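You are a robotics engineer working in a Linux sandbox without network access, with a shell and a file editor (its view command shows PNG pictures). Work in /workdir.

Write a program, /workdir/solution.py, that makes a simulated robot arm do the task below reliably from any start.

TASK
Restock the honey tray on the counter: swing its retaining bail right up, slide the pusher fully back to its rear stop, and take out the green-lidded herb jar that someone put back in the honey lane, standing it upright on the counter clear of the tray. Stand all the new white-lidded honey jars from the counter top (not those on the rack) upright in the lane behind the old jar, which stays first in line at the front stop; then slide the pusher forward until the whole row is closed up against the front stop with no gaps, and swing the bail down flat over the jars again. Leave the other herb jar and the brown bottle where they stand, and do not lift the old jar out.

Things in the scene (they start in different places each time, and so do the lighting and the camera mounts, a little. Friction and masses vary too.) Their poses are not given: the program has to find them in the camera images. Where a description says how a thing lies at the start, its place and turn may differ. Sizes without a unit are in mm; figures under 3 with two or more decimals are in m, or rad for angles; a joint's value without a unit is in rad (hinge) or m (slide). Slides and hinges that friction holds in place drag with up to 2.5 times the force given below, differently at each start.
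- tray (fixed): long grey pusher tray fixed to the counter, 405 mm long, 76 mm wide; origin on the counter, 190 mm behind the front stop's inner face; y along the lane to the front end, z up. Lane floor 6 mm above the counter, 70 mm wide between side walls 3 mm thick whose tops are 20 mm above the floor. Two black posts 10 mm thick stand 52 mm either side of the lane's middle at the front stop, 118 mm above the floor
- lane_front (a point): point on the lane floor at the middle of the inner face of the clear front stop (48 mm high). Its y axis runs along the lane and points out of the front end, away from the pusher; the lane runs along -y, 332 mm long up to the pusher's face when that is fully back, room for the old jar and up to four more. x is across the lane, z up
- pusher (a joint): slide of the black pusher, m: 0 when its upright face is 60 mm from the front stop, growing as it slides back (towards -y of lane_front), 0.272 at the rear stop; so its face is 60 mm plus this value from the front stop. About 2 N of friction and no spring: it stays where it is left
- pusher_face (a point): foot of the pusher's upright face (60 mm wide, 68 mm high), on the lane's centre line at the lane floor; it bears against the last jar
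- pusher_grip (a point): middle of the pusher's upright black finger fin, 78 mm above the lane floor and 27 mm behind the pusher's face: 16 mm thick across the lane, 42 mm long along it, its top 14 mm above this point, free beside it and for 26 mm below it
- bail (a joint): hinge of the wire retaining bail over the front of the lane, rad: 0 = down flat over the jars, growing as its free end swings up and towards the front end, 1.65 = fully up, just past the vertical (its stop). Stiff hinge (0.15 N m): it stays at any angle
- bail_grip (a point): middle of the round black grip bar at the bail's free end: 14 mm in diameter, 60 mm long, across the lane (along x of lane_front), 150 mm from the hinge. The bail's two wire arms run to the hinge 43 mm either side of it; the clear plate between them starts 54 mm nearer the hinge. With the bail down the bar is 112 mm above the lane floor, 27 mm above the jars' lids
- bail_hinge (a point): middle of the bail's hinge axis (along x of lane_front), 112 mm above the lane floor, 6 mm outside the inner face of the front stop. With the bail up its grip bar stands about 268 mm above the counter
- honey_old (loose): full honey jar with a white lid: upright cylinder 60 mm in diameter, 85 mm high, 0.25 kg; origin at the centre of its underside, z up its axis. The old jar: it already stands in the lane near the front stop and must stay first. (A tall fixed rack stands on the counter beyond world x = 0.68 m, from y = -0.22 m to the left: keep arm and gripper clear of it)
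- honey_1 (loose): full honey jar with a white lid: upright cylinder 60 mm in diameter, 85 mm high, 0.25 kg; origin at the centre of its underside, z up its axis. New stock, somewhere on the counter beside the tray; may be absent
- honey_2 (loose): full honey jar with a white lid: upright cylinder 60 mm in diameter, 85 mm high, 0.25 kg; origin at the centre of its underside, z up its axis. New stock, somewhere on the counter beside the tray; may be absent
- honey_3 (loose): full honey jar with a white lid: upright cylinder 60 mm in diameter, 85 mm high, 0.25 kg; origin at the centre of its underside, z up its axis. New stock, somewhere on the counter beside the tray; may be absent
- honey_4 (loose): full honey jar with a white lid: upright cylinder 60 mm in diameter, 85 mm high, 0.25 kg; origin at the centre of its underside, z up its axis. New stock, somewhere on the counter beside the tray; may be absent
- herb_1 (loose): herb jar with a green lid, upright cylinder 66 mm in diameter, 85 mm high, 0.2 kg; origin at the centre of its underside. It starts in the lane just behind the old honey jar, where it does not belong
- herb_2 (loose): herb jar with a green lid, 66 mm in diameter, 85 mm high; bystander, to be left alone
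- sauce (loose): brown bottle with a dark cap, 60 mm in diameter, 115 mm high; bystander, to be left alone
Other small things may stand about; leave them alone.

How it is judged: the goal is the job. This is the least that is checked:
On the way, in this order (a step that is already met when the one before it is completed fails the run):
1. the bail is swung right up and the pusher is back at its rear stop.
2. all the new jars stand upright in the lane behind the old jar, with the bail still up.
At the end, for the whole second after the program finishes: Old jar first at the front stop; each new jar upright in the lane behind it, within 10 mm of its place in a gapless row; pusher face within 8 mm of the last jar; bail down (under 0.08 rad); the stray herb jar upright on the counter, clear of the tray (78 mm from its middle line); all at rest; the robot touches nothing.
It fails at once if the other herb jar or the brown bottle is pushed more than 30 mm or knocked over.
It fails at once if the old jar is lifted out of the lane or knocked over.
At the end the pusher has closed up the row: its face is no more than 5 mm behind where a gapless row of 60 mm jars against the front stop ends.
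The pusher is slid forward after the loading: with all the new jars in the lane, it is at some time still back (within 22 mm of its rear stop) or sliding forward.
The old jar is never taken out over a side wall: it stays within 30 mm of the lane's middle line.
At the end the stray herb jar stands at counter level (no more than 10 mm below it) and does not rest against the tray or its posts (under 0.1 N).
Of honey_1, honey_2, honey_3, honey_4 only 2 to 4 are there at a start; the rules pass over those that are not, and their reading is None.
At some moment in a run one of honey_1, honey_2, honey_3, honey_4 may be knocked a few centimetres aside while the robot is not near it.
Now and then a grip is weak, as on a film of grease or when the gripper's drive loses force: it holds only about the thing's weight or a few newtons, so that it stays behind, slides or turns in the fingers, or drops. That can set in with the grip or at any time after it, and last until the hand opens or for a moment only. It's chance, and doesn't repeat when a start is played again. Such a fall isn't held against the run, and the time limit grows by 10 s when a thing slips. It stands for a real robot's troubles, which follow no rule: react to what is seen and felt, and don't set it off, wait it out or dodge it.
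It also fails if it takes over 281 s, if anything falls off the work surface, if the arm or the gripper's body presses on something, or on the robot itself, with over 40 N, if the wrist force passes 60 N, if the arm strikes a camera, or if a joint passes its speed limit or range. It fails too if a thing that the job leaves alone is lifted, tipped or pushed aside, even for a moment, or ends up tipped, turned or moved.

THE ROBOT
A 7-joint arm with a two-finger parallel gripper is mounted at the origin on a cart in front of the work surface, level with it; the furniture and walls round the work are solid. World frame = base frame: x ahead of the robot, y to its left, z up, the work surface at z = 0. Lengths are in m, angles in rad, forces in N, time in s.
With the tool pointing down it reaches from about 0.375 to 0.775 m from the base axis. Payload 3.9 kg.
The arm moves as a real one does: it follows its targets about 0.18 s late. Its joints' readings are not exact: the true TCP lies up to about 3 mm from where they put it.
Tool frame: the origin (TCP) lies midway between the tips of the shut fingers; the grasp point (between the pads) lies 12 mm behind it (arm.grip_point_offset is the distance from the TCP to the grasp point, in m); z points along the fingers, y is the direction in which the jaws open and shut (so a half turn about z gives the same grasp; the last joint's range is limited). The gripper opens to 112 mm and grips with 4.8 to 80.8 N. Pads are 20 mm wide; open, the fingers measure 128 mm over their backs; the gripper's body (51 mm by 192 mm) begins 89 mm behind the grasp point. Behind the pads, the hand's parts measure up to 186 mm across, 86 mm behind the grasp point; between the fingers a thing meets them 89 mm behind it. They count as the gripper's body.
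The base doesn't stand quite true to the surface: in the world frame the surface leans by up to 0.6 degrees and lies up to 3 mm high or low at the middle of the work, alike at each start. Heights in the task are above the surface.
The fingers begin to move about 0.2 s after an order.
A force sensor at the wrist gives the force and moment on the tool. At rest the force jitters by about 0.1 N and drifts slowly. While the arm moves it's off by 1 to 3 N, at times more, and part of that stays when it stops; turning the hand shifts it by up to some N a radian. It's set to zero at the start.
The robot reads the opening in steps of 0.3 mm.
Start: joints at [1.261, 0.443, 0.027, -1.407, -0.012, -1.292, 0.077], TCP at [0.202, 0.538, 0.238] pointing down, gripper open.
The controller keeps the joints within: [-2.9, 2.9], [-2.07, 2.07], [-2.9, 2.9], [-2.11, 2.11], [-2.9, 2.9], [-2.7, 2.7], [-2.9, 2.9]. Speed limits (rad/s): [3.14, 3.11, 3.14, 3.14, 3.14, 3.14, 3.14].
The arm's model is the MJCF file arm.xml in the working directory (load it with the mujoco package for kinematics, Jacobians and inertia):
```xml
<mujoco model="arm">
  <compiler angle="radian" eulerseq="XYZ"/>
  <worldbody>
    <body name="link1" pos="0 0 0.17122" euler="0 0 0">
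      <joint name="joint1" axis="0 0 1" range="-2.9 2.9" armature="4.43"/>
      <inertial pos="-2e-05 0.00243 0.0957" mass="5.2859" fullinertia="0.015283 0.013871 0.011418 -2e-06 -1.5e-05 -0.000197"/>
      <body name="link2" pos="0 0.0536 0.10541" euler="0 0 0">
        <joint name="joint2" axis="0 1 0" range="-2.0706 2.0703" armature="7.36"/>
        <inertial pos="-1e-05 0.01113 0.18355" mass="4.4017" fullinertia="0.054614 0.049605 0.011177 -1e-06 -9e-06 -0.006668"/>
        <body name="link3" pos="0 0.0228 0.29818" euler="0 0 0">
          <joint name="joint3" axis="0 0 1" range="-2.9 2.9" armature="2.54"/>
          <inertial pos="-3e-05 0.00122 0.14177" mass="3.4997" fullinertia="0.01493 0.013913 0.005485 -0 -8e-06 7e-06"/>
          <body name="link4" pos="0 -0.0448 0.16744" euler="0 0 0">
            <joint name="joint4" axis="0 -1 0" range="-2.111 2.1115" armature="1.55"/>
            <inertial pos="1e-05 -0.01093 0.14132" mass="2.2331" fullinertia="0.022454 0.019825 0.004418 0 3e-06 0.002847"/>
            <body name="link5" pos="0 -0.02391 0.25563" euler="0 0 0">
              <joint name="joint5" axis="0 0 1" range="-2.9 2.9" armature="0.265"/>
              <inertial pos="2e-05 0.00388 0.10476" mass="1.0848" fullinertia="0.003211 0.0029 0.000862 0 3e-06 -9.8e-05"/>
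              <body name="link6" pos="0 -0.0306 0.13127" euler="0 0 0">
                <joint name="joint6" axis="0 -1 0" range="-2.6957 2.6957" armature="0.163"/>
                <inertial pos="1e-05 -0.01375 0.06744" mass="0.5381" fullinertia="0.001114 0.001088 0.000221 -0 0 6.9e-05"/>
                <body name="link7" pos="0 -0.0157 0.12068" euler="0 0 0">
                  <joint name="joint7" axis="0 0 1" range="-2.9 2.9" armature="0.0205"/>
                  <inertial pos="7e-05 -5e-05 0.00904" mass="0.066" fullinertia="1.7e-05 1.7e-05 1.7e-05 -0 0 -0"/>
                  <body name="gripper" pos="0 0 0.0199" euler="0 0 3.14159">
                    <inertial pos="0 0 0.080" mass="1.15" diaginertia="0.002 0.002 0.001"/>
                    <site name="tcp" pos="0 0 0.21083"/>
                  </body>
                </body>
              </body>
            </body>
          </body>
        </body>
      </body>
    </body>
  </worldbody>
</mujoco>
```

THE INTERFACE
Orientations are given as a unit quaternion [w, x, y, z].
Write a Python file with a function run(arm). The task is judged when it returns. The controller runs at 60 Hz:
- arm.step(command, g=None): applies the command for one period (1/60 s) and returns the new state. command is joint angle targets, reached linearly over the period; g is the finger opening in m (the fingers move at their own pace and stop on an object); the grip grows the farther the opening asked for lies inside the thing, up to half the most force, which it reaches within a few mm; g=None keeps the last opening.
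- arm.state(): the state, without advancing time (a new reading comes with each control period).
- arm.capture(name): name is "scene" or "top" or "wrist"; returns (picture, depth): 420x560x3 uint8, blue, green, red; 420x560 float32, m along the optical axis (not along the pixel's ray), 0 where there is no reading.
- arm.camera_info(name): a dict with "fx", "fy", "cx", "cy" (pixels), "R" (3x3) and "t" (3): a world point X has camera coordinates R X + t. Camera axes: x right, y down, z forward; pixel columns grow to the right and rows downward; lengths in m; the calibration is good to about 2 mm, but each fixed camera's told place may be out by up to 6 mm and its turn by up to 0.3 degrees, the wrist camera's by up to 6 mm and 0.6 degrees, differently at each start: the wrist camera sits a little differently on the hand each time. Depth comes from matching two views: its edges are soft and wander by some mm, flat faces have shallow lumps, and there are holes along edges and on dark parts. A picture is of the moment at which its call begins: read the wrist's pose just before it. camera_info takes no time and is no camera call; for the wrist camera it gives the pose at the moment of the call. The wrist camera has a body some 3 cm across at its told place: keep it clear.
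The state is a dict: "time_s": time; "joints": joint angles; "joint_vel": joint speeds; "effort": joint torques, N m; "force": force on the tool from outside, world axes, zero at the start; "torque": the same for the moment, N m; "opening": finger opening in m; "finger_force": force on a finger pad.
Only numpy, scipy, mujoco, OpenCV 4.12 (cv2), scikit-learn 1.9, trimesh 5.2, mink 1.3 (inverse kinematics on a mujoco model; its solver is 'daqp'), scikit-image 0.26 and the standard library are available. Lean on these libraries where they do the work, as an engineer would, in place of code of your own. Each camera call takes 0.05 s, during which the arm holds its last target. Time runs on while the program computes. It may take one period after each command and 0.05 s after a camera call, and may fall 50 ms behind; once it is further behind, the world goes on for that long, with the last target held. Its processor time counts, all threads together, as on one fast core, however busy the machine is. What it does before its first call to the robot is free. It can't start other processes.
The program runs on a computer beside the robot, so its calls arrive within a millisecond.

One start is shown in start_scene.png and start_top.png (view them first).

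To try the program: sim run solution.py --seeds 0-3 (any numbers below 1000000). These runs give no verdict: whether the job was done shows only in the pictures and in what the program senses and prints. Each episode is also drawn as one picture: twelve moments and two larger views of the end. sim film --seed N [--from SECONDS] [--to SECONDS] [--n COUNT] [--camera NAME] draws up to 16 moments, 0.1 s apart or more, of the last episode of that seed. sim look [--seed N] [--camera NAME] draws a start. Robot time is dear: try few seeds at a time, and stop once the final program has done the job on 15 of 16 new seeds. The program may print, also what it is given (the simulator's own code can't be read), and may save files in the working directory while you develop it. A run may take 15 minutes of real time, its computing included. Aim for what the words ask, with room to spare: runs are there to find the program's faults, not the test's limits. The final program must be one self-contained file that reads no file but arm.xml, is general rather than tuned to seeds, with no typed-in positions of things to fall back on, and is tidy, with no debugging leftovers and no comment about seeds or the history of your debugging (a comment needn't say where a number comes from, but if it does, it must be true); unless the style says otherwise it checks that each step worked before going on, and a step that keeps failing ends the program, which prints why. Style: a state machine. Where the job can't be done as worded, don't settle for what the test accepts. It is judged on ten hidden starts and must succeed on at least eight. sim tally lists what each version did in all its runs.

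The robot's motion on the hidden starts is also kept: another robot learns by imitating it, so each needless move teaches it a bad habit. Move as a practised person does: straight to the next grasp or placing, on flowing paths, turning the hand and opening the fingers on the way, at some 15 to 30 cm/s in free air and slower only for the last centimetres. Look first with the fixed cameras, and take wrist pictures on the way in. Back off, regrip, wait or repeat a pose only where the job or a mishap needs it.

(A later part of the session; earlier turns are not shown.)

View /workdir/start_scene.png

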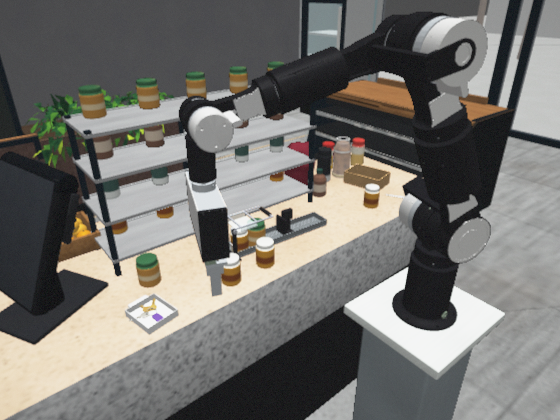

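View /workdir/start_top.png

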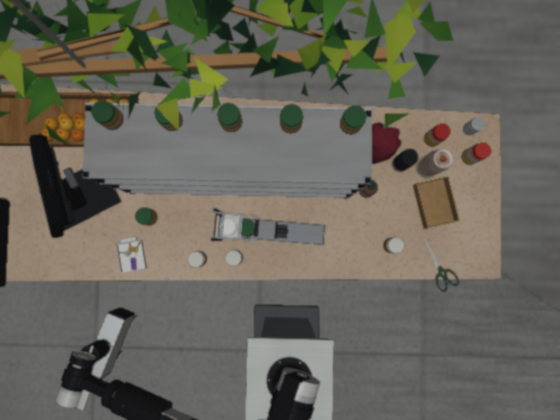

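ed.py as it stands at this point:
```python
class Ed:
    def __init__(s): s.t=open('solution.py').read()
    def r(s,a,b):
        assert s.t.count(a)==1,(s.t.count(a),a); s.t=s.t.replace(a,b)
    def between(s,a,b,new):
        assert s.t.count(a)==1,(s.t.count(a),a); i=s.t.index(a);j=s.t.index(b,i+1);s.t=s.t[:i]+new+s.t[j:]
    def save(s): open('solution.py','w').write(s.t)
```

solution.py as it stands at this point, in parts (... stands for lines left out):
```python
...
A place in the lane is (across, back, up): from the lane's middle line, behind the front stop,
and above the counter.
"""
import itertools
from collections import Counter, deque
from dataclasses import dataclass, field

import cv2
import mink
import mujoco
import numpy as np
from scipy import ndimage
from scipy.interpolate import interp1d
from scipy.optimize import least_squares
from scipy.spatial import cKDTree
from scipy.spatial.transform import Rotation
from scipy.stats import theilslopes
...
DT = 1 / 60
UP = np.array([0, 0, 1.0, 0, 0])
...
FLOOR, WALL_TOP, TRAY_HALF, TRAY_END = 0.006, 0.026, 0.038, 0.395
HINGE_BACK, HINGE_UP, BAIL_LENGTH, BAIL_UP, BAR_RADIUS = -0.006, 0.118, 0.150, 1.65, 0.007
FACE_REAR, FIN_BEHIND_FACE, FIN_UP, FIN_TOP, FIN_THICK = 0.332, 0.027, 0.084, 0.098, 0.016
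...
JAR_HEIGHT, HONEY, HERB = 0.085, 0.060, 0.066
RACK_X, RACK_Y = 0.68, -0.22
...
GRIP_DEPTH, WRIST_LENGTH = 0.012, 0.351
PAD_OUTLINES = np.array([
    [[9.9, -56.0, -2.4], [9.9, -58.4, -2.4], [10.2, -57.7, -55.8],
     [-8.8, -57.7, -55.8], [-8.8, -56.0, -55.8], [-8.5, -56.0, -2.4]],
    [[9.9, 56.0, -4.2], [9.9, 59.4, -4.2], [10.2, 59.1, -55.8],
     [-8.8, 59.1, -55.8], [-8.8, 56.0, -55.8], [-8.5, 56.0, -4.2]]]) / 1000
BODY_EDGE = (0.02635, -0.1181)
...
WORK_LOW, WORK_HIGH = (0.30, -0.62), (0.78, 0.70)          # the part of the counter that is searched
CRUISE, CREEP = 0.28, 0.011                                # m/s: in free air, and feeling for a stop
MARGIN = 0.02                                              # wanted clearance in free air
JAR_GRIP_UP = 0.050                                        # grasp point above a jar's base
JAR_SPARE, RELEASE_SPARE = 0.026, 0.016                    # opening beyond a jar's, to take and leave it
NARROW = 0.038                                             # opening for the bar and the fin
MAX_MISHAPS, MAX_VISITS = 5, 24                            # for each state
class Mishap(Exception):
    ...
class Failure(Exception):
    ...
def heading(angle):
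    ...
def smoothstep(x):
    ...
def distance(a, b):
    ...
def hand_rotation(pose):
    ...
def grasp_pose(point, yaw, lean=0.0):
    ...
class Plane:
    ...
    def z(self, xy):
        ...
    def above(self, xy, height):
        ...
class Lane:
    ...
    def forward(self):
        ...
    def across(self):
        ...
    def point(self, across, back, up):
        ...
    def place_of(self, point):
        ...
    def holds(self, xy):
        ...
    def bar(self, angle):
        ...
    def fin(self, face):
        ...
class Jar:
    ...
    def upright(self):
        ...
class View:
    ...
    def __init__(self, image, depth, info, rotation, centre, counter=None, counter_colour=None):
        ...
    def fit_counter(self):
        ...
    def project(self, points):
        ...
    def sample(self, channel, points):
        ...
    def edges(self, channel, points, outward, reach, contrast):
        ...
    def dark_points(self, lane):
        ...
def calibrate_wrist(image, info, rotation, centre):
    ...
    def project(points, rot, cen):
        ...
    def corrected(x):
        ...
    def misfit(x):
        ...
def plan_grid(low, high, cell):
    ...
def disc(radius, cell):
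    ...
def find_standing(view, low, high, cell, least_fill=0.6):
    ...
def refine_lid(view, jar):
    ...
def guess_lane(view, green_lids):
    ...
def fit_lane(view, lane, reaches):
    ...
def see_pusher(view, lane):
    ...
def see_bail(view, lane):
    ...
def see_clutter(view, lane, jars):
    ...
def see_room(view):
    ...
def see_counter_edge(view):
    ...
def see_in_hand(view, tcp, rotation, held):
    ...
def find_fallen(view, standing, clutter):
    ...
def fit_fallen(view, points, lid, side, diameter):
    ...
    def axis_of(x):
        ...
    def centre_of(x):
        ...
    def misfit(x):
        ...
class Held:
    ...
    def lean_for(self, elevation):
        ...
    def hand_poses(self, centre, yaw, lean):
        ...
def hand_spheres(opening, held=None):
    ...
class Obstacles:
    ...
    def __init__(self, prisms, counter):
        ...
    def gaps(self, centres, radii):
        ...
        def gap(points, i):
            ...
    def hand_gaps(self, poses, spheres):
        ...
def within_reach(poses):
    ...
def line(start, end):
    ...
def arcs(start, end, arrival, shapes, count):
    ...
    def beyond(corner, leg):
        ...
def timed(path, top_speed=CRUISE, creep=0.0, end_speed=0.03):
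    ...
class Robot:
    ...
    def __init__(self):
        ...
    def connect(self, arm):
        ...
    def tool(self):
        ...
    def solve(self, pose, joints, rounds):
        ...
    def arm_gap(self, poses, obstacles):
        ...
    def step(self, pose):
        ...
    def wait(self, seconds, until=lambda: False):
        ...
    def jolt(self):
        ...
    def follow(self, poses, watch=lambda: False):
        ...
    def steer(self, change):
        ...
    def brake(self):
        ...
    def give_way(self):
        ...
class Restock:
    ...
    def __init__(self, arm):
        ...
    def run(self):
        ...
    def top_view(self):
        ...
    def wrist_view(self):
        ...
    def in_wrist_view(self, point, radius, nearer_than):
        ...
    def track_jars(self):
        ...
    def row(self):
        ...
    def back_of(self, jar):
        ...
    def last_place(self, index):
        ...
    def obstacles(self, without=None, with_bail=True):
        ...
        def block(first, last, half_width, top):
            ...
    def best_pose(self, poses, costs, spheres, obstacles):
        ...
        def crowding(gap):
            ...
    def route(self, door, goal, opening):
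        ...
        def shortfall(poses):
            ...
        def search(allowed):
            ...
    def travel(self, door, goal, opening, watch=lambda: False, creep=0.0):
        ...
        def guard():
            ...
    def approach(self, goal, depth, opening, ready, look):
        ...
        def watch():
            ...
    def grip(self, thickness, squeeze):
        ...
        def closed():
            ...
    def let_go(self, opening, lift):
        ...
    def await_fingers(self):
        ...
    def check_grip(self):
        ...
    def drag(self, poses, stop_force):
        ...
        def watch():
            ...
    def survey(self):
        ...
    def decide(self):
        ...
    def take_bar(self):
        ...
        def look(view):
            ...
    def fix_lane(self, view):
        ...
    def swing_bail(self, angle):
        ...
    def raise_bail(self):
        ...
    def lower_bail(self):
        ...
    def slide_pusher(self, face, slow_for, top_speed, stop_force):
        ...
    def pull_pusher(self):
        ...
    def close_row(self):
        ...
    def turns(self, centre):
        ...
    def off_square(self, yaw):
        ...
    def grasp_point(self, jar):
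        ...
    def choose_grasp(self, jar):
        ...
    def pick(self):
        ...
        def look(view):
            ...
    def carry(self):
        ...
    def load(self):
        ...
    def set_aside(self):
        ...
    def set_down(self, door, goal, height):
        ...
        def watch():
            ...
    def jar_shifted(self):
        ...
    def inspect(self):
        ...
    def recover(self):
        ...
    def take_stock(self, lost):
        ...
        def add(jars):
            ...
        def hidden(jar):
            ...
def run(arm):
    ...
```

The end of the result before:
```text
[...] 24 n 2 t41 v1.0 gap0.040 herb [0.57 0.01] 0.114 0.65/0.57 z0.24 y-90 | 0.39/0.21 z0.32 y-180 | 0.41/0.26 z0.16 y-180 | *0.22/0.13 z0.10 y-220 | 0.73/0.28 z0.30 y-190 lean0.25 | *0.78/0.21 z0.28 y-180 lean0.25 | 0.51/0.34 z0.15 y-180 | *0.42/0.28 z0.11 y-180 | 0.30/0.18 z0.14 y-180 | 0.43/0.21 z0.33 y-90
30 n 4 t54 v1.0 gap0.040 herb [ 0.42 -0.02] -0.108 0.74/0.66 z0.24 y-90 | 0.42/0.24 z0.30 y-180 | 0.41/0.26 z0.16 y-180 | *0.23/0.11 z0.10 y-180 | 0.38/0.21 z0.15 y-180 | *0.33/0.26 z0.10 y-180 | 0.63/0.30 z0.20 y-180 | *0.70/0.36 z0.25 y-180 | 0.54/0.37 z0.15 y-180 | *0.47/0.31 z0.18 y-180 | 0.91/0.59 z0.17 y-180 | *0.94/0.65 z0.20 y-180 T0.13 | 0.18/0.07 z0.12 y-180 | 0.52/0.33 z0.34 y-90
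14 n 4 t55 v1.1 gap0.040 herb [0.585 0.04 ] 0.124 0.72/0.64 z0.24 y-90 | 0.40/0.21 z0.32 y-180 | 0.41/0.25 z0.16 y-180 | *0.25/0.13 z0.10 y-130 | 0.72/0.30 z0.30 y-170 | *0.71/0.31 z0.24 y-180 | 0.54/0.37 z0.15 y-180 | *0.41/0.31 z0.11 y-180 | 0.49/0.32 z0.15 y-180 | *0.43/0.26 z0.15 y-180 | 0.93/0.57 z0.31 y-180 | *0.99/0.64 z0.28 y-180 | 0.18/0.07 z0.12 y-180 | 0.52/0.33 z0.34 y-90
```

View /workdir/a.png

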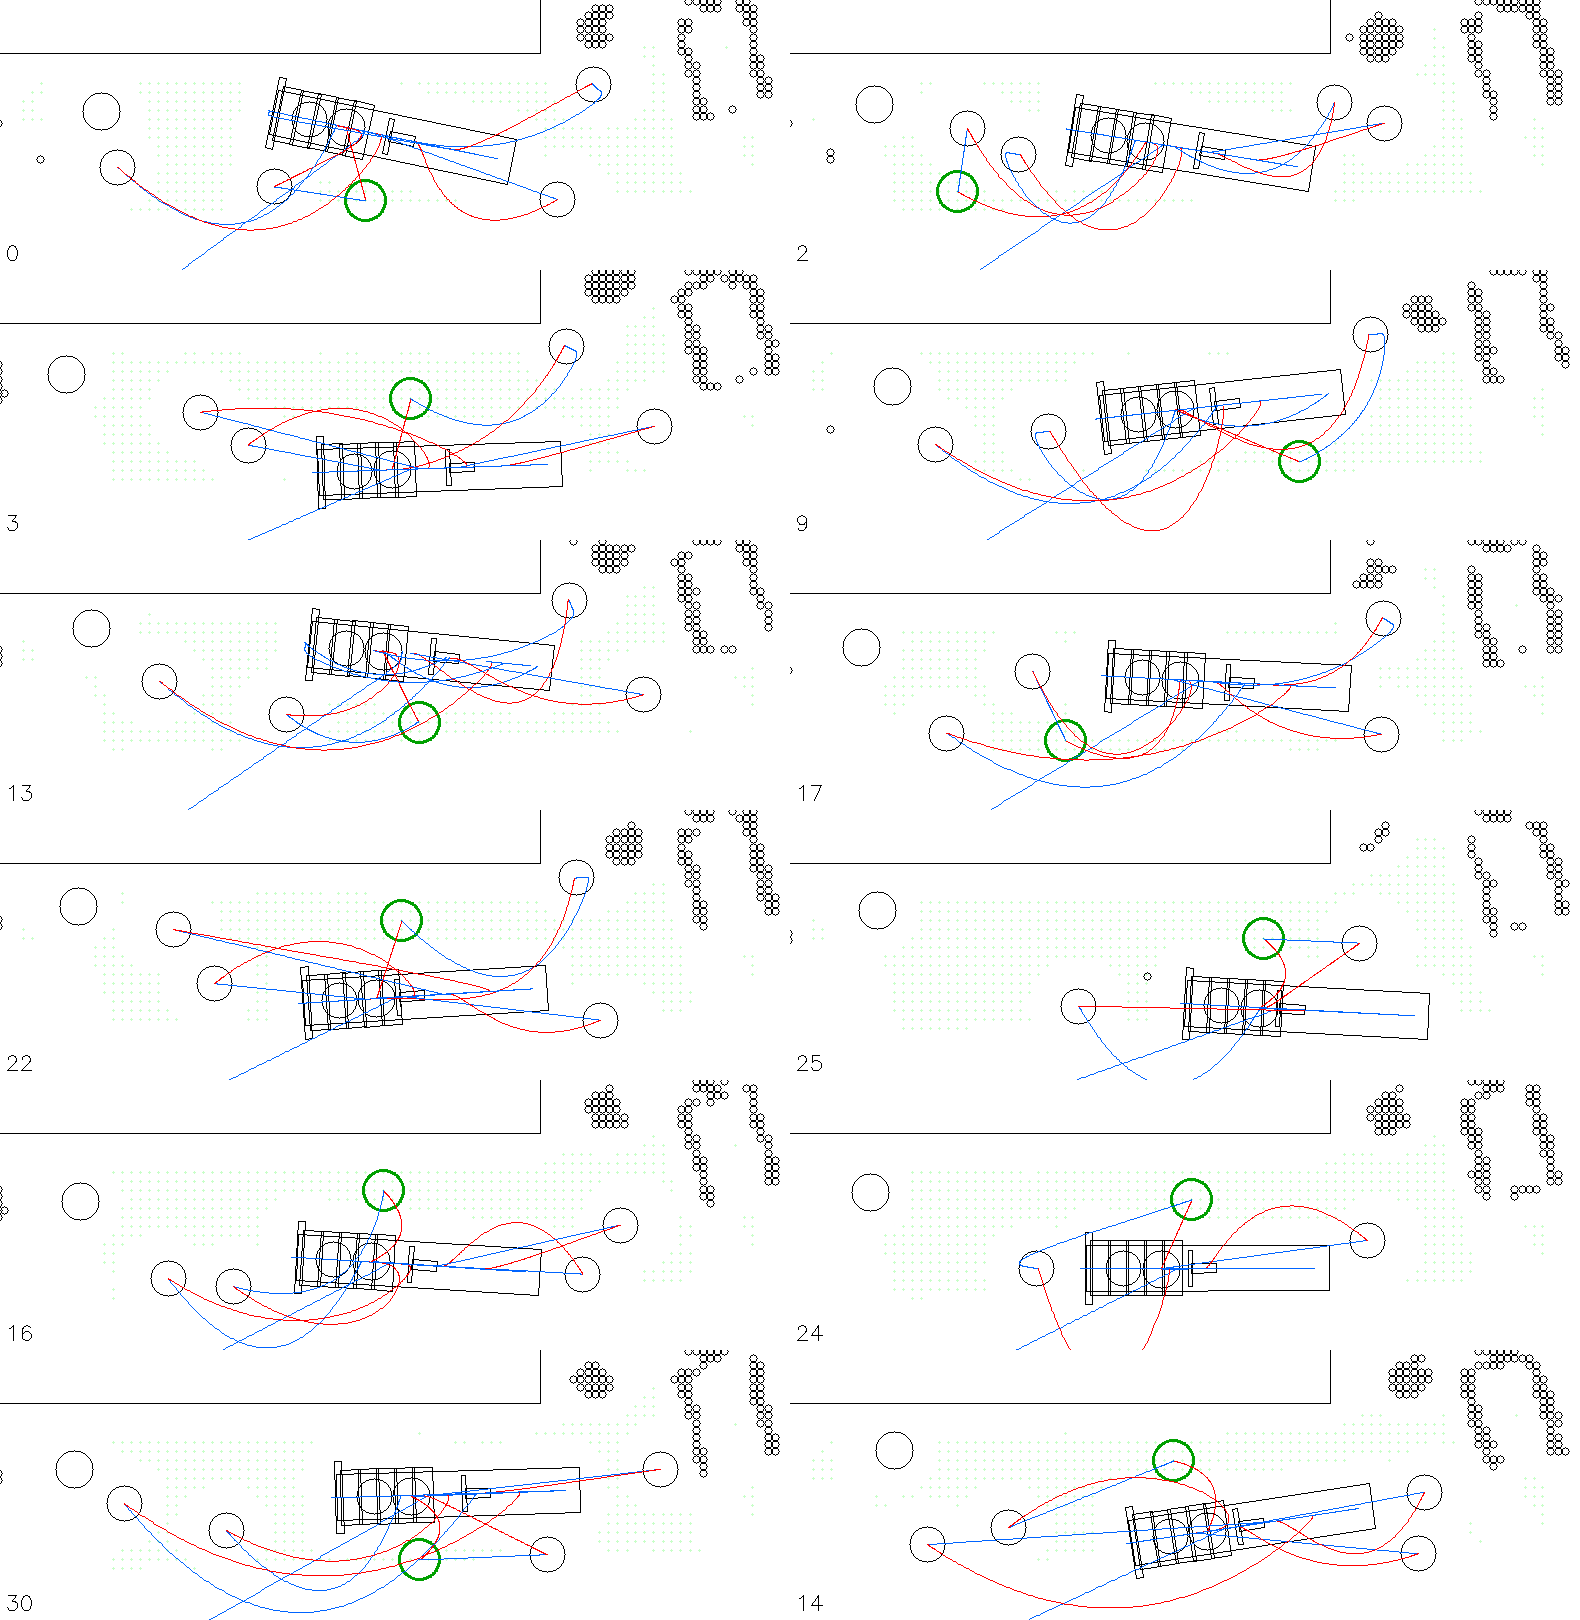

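```bash
cd /workdir; python3 - <<'E'
from ed import Ed
e=Ed()
e.r("0.18, 0.23, 0.29])","0.18, 0.23, 0.28, 0.34])")
e.r("    return np.c_[cells * 0.012, tops][counts >= 3]\n","""    columns = np.c_[cells * 0.012, tops][counts >= 3]
    company = cKDTree(columns[:, :2]).query_ball_point(columns[:, :2], 0.02, return_length=True)
    return columns[company > 1]
""")
e.r("        across, _ = lane.place_of(spots)\n","        across, back = lane.place_of(spots)\n")
e.r("                 + 30 * np.maximum(0.115 - np.abs(across), 0))","                 + 30 * np.maximum(0.115 - np.abs(across), 0)\n                 + 1.5 * ((back < 0.05) != (lane.place_of(robot.pose)[1] < 0.05)))")
e.save()
E
cat > dev.py <<'E'
import sys,pickle,time,numpy as np,hashlib,traceback
sys.path.insert(0,'/workdir')
import solution as S
from solution import *
np.set_printoptions(precision=1,suppress=True,linewidth=190)
HOOK=None
class Rec:
    def __init__(s,a): s.a=a;s.log=[];s.pics=[];s.job=None;s.tag=''
    def state(s): return s.a.state()
    def camera_info(s,n): return s.a.camera_info(n)
    def capture(s,n):
        st=s.a.state();i=s.a.camera_info(n);r=s.a.capture(n);s.pics.append((n,s.tag,st,i,r));return r
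    def step(s,q,g=None):
        if HOOK: q,g=HOOK(s,q,g)
        st=s.a.step(q,g);s.log.append((s.tag,q,g,st,s.job.robot.pose));return st
def wrap(name):
    f=getattr(Restock,name)
    def g(self):
        self.arm.tag=name;t=self.robot.state['time_s'];n=len(self.arm.log)
        try: return f(self)
        finally:
            L=self.arm.log[n:]
            if L: self.out.append('%s %.1f-%.1f F%.0f'%(name,t,self.robot.state['time_s'],max(np.linalg.norm(l[3]['force']) for l in L))+self.note);self.note=''
    g.__name__=name;return g
class Job(Restock):
    note=''
    def approach(s,goal,d,o,ready,look):
        def l2(v):
            c=look(v);s.note+=' corr%s'%(None if c is None else c[:3]*1e3,);return c
        return Restock.approach(s,goal,d,o,ready,l2)
    def set_down(s,door,goal,h):
        r=Restock.set_down(s,door,goal,h);s.note+=' dz%.1f'%((s.robot.pose[2]-goal[2])*1e3);return r
    def drag(s,p,f):
        r=Restock.drag(s,p,f);x,b=s.lane.place_of(s.robot.tool()[0]);s.note+=' stop%d x%.1f b%.1f'%(r,x*1e3,b*1e3);return r
for n in 'survey raise_bail pull_pusher pick load set_aside close_row lower_bail inspect recover'.split(): setattr(Job,n,wrap(n))
def run(arm):
    r=Rec(arm);j=Job(r);j.out=[];r.job=j
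    try:j.run()
    except Failure as e: print('stopped',e)
    except Exception: print(traceback.format_exc())
    print(' | '.join(j.out))
    h=hashlib.md5(r.pics[0][4][0].tobytes()).hexdigest()[:6];print('H',h)
    pickle.dump(dict(log=r.log,pics=r.pics,cam=j.wrist_camera,lane=j.lane,shift=j.top_shift,topc=j.top_counter,clutter=j.clutter),open(f'data/cap_{h}.pkl','wb'))
E
cat > go.sh <<'E'
sim run $1 --seeds $2 | awk '{print} /^seed/{s=$2+0} /^ *H /{system("mv data/cap_"$2".pkl data/r"s".pkl")}'
E
time sh go.sh dev.py 0,1
```

```text
seed 0: stopped at 57.54 s: the program stopped with an error, or used up its computing time (57.54 s, 0.06 s of it while the program computed)
  peaks (forces smoothed over 0.04 s; joint_speed as a share of its limit): {'wrist_N': 45.05, 'joint_speed': 0.34}
  printed:
    Traceback (most recent call last):
      File "/workdir/dev.py", line 43, in run
        pickle.dump(dict(log=r.log,pics=r.pics,cam=j.wrist_camera,lane=j.lane,shift=j.top_shift,topc=j.top_counter,clutter=j.clutter),open(f'data/cap_{h}.pkl','wb'))
        ~~~~~~~~~~~^^^^^^^^^^^^^^^^^^^^^^^^^^^^^^^^^^^^^^^^^^^^^^^^^^^^^^^^^^^^^^^^^^^^^^^^^^^^^^^^^^^^^^^^^^^^^^^^^^^^^^^^^^^^^^^^^^^^^^^^^^^^^^^^^^^^^^^^^^^^^^^^^^
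    OSError: [Errno 27] File too large
    10.1 s, pull_pusher: it binds
    13.6 s, pull_pusher: it binds
    17.0 s, pull_pusher: it binds
    20.6 s, pull_pusher: it binds
    24.1 s, pull_pusher: it binds
    29.2 s, pick: bumped into something
    36.1 s, pick: bumped into something
    52.7 s, pick: the jar is not where it was
    54.2 s, pick: the jar is not where it was
    56.0 s, pick: the jar is not where it was
    57.5 s, pick: the jar is not where it was
    stopped pick keeps failing: the jar is not where it was
    raise_bail 0.0-6.3 F25 corr[-2.7  0.7 -2. ] stop0 x1.5 b-12.6 | pull_pusher 6.3-10.1 F50 | recover 10.1-11.6 F48 | pull_pusher 11.6-13.6 F49 | recover 13.6-15.0 F46 | pull_pusher 15.0-17.0 F49 | recover 17.0-18.5 F47 | pull_pusher 18.5-20.6 F48 | recover 20.6-22.0 F45 | pull_pusher 22.0-24.1 F45 | recover 24.1-25.6 F44 | pull_pusher 25.6-29.0 F34 stop1 x1.0 b361.5 | pick 29.0-29.2 F13 | recover 29.2-30.5 F3 | pick 30.5-33.1 F3 corr[-0.8 -1.6 11.2] | set_aside 33.1-35.6 F22 dz0.7 | pick 35.6-36.1 F22 | recover 36.1-37.4 F2 | pick 37.4-38.7 F3 corrNone | pick 38.7-39.9 F2 corr[-0.6 -0.   0. ] | load 39.9-42.8 F8 dz0.0 | pick 42.8-46.7 F6 corr[-3.4 -0.2  8.2] | load 46.7-50.8 F14 dz0.7 | pick 50.8-52.7 F14 | recover 52.7-53.9 F2 | pick 53.9-54.2 F1 | recover 54.2-55.2 F2 | pick 55.2-56.0 F2 | recover 56.0-57.2 F3 | pick 57.2-57.5 F1
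    H 53fc5c
seed 1: stopped at 75.33 s: the program stopped with an error, or used up its computing time (75.33 s, 0.25 s of it while the program computed)
  peaks (forces smoothed over 0.04 s; joint_speed as a share of its limit): {'wrist_N': 42.06, 'joint_speed': 0.42}
  printed:
    Traceback (most recent call last):
      File "/workdir/dev.py", line 43, in run
        pickle.dump(dict(log=r.log,pics=r.pics,cam=j.wrist_camera,lane=j.lane,shift=j.top_shift,topc=j.top_counter,clutter=j.clutter),open(f'data/cap_{h}.pkl','wb'))
        ~~~~~~~~~~~^^^^^^^^^^^^^^^^^^^^^^^^^^^^^^^^^^^^^^^^^^^^^^^^^^^^^^^^^^^^^^^^^^^^^^^^^^^^^^^^^^^^^^^^^^^^^^^^^^^^^^^^^^^^^^^^^^^^^^^^^^^^^^^^^^^^^^^^^^^^^^^^^^
    OSError: [Errno 27] File too large
    6.0 s, raise_bail: the bail stopped short
    24.7 s: the jar has shifted in the fingers
    25.1 s, load: it slipped out of the fingers
    35.0 s: the jar has shifted in the fingers
    35.5 s, load: it slipped out of the fingers
    58.1 s, close_row: it binds
    61.5 s, close_row: it binds
    65.0 s, close_row: it binds
    68.4 s, close_row: it binds
    71.8 s, close_row: it binds
    75.3 s, close_row: it binds
    stopped close_row keeps failing: it binds
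    raise_bail 0.0-6.0 F36 corr[ 5.7 -7.9 -1.6] stop0 x1.1 b-7.5 | recover 6.0-7.2 F7 | raise_bail 7.2-9.6 F22 corr[0. 0. 0.] stop0 x-0.0 b-15.2 | pull_pusher 9.6-15.1 F19 stop1 x0.0 b359.4 | pick 15.1-18.1 F15 corr[-1.4 -6.3  1.3] | set_aside 18.1-20.9 F13 dz0.4 | pick 20.9-23.7 F13 corr[ 3.7 -4.4  0.4] | load 23.7-24.9 F4 dz89.4 | load 24.9-25.1 F1 | recover 25.1-26.3 F2 | pick 26.3-27.8 F3 corr[-0.1  0.  -0. ] | load 27.8-30.7 F18 dz0.3 | pick 30.7-34.1 F17 corr[ 0.6 -1.  -0.4] | load 34.1-35.3 F5 dz101.3 | load 35.3-35.5 F2 | recover 35.5-36.6 F2 | pick 36.6-38.0 F3 corr[-0.2  0.1 -0.1] | load 38.0-41.8 F17 dz0.5 | pick 41.8-44.3 F16 corrNone | pick 44.3-45.6 F2 corr[ 0.3 -0.6  0. ] | load 45.6-49.1 F17 dz1.0 | pick 49.1-50.9 F17 corrNone | pick 50.9-52.2 F2 corr[-0.  -0.7  0. ] | load 52.2-55.6 F17 dz1.2 | close_row 55.6-58.1 F36 | recover 58.1-59.6 F34 | close_row 59.6-61.5 F40 | recover 61.5-63.0 F37 | close_row 63.0-65.0 F43 | recover 65.0-66.4 F40 | close_row 66.4-68.4 F47 | recover 68.4-69.8 F45 | close_row 69.8-71.8 F43 | recover 71.8-73.3 F42 | close_row 73.3-75.3 F42
    H 23016d
seed 0 drawn, picture: /workdir/pics/film_36_0.png
seed 1 drawn, picture: /workdir/pics/film_36_1.png
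2 run

real	1m18.573s
user	0m0.037s
sys	0m0.007s
```

```bash
cd /workdir; ls -la data/r*; rm -f data/r*.pkl; python3 - <<'E'
s=open('dev.py').read()
s=s[:s.index("    pickle.dump(")]+'''    import cv2
    pics=[(n,t,st,i,cv2.imencode('.jpg',x[0],[1,97,cv2.IMWRITE_JPEG_SAMPLING_FACTOR,cv2.IMWRITE_JPEG_SAMPLING_FACTOR_444])[1],cv2.imencode('.png',(np.clip(x[1],0,6)*1e4).astype('uint16'))[1]) for n,t,st,i,x in r.pics[:70]]
    pickle.dump(dict(log=r.log,pics=pics,cam=j.wrist_camera,lane=j.lane,shift=j.top_shift,topc=j.top_counter,clutter=j.clutter),open(f'data/cap_{h}.pkl','wb'))
'''
open('dev.py','w').write(s)
E
sim film --seed 0 --from 7.5 --to 10.5 --n 12 --camera wrist
```

View /workdir/pics/film_36_0.png

```text
-rw-r--r-- 1 agent agent 67108864 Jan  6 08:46 data/r0.pkl
-rw-r--r-- 1 agent agent 67108864 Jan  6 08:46 data/r1.pkl
picture: /workdir/pics/part_0_0.png
```

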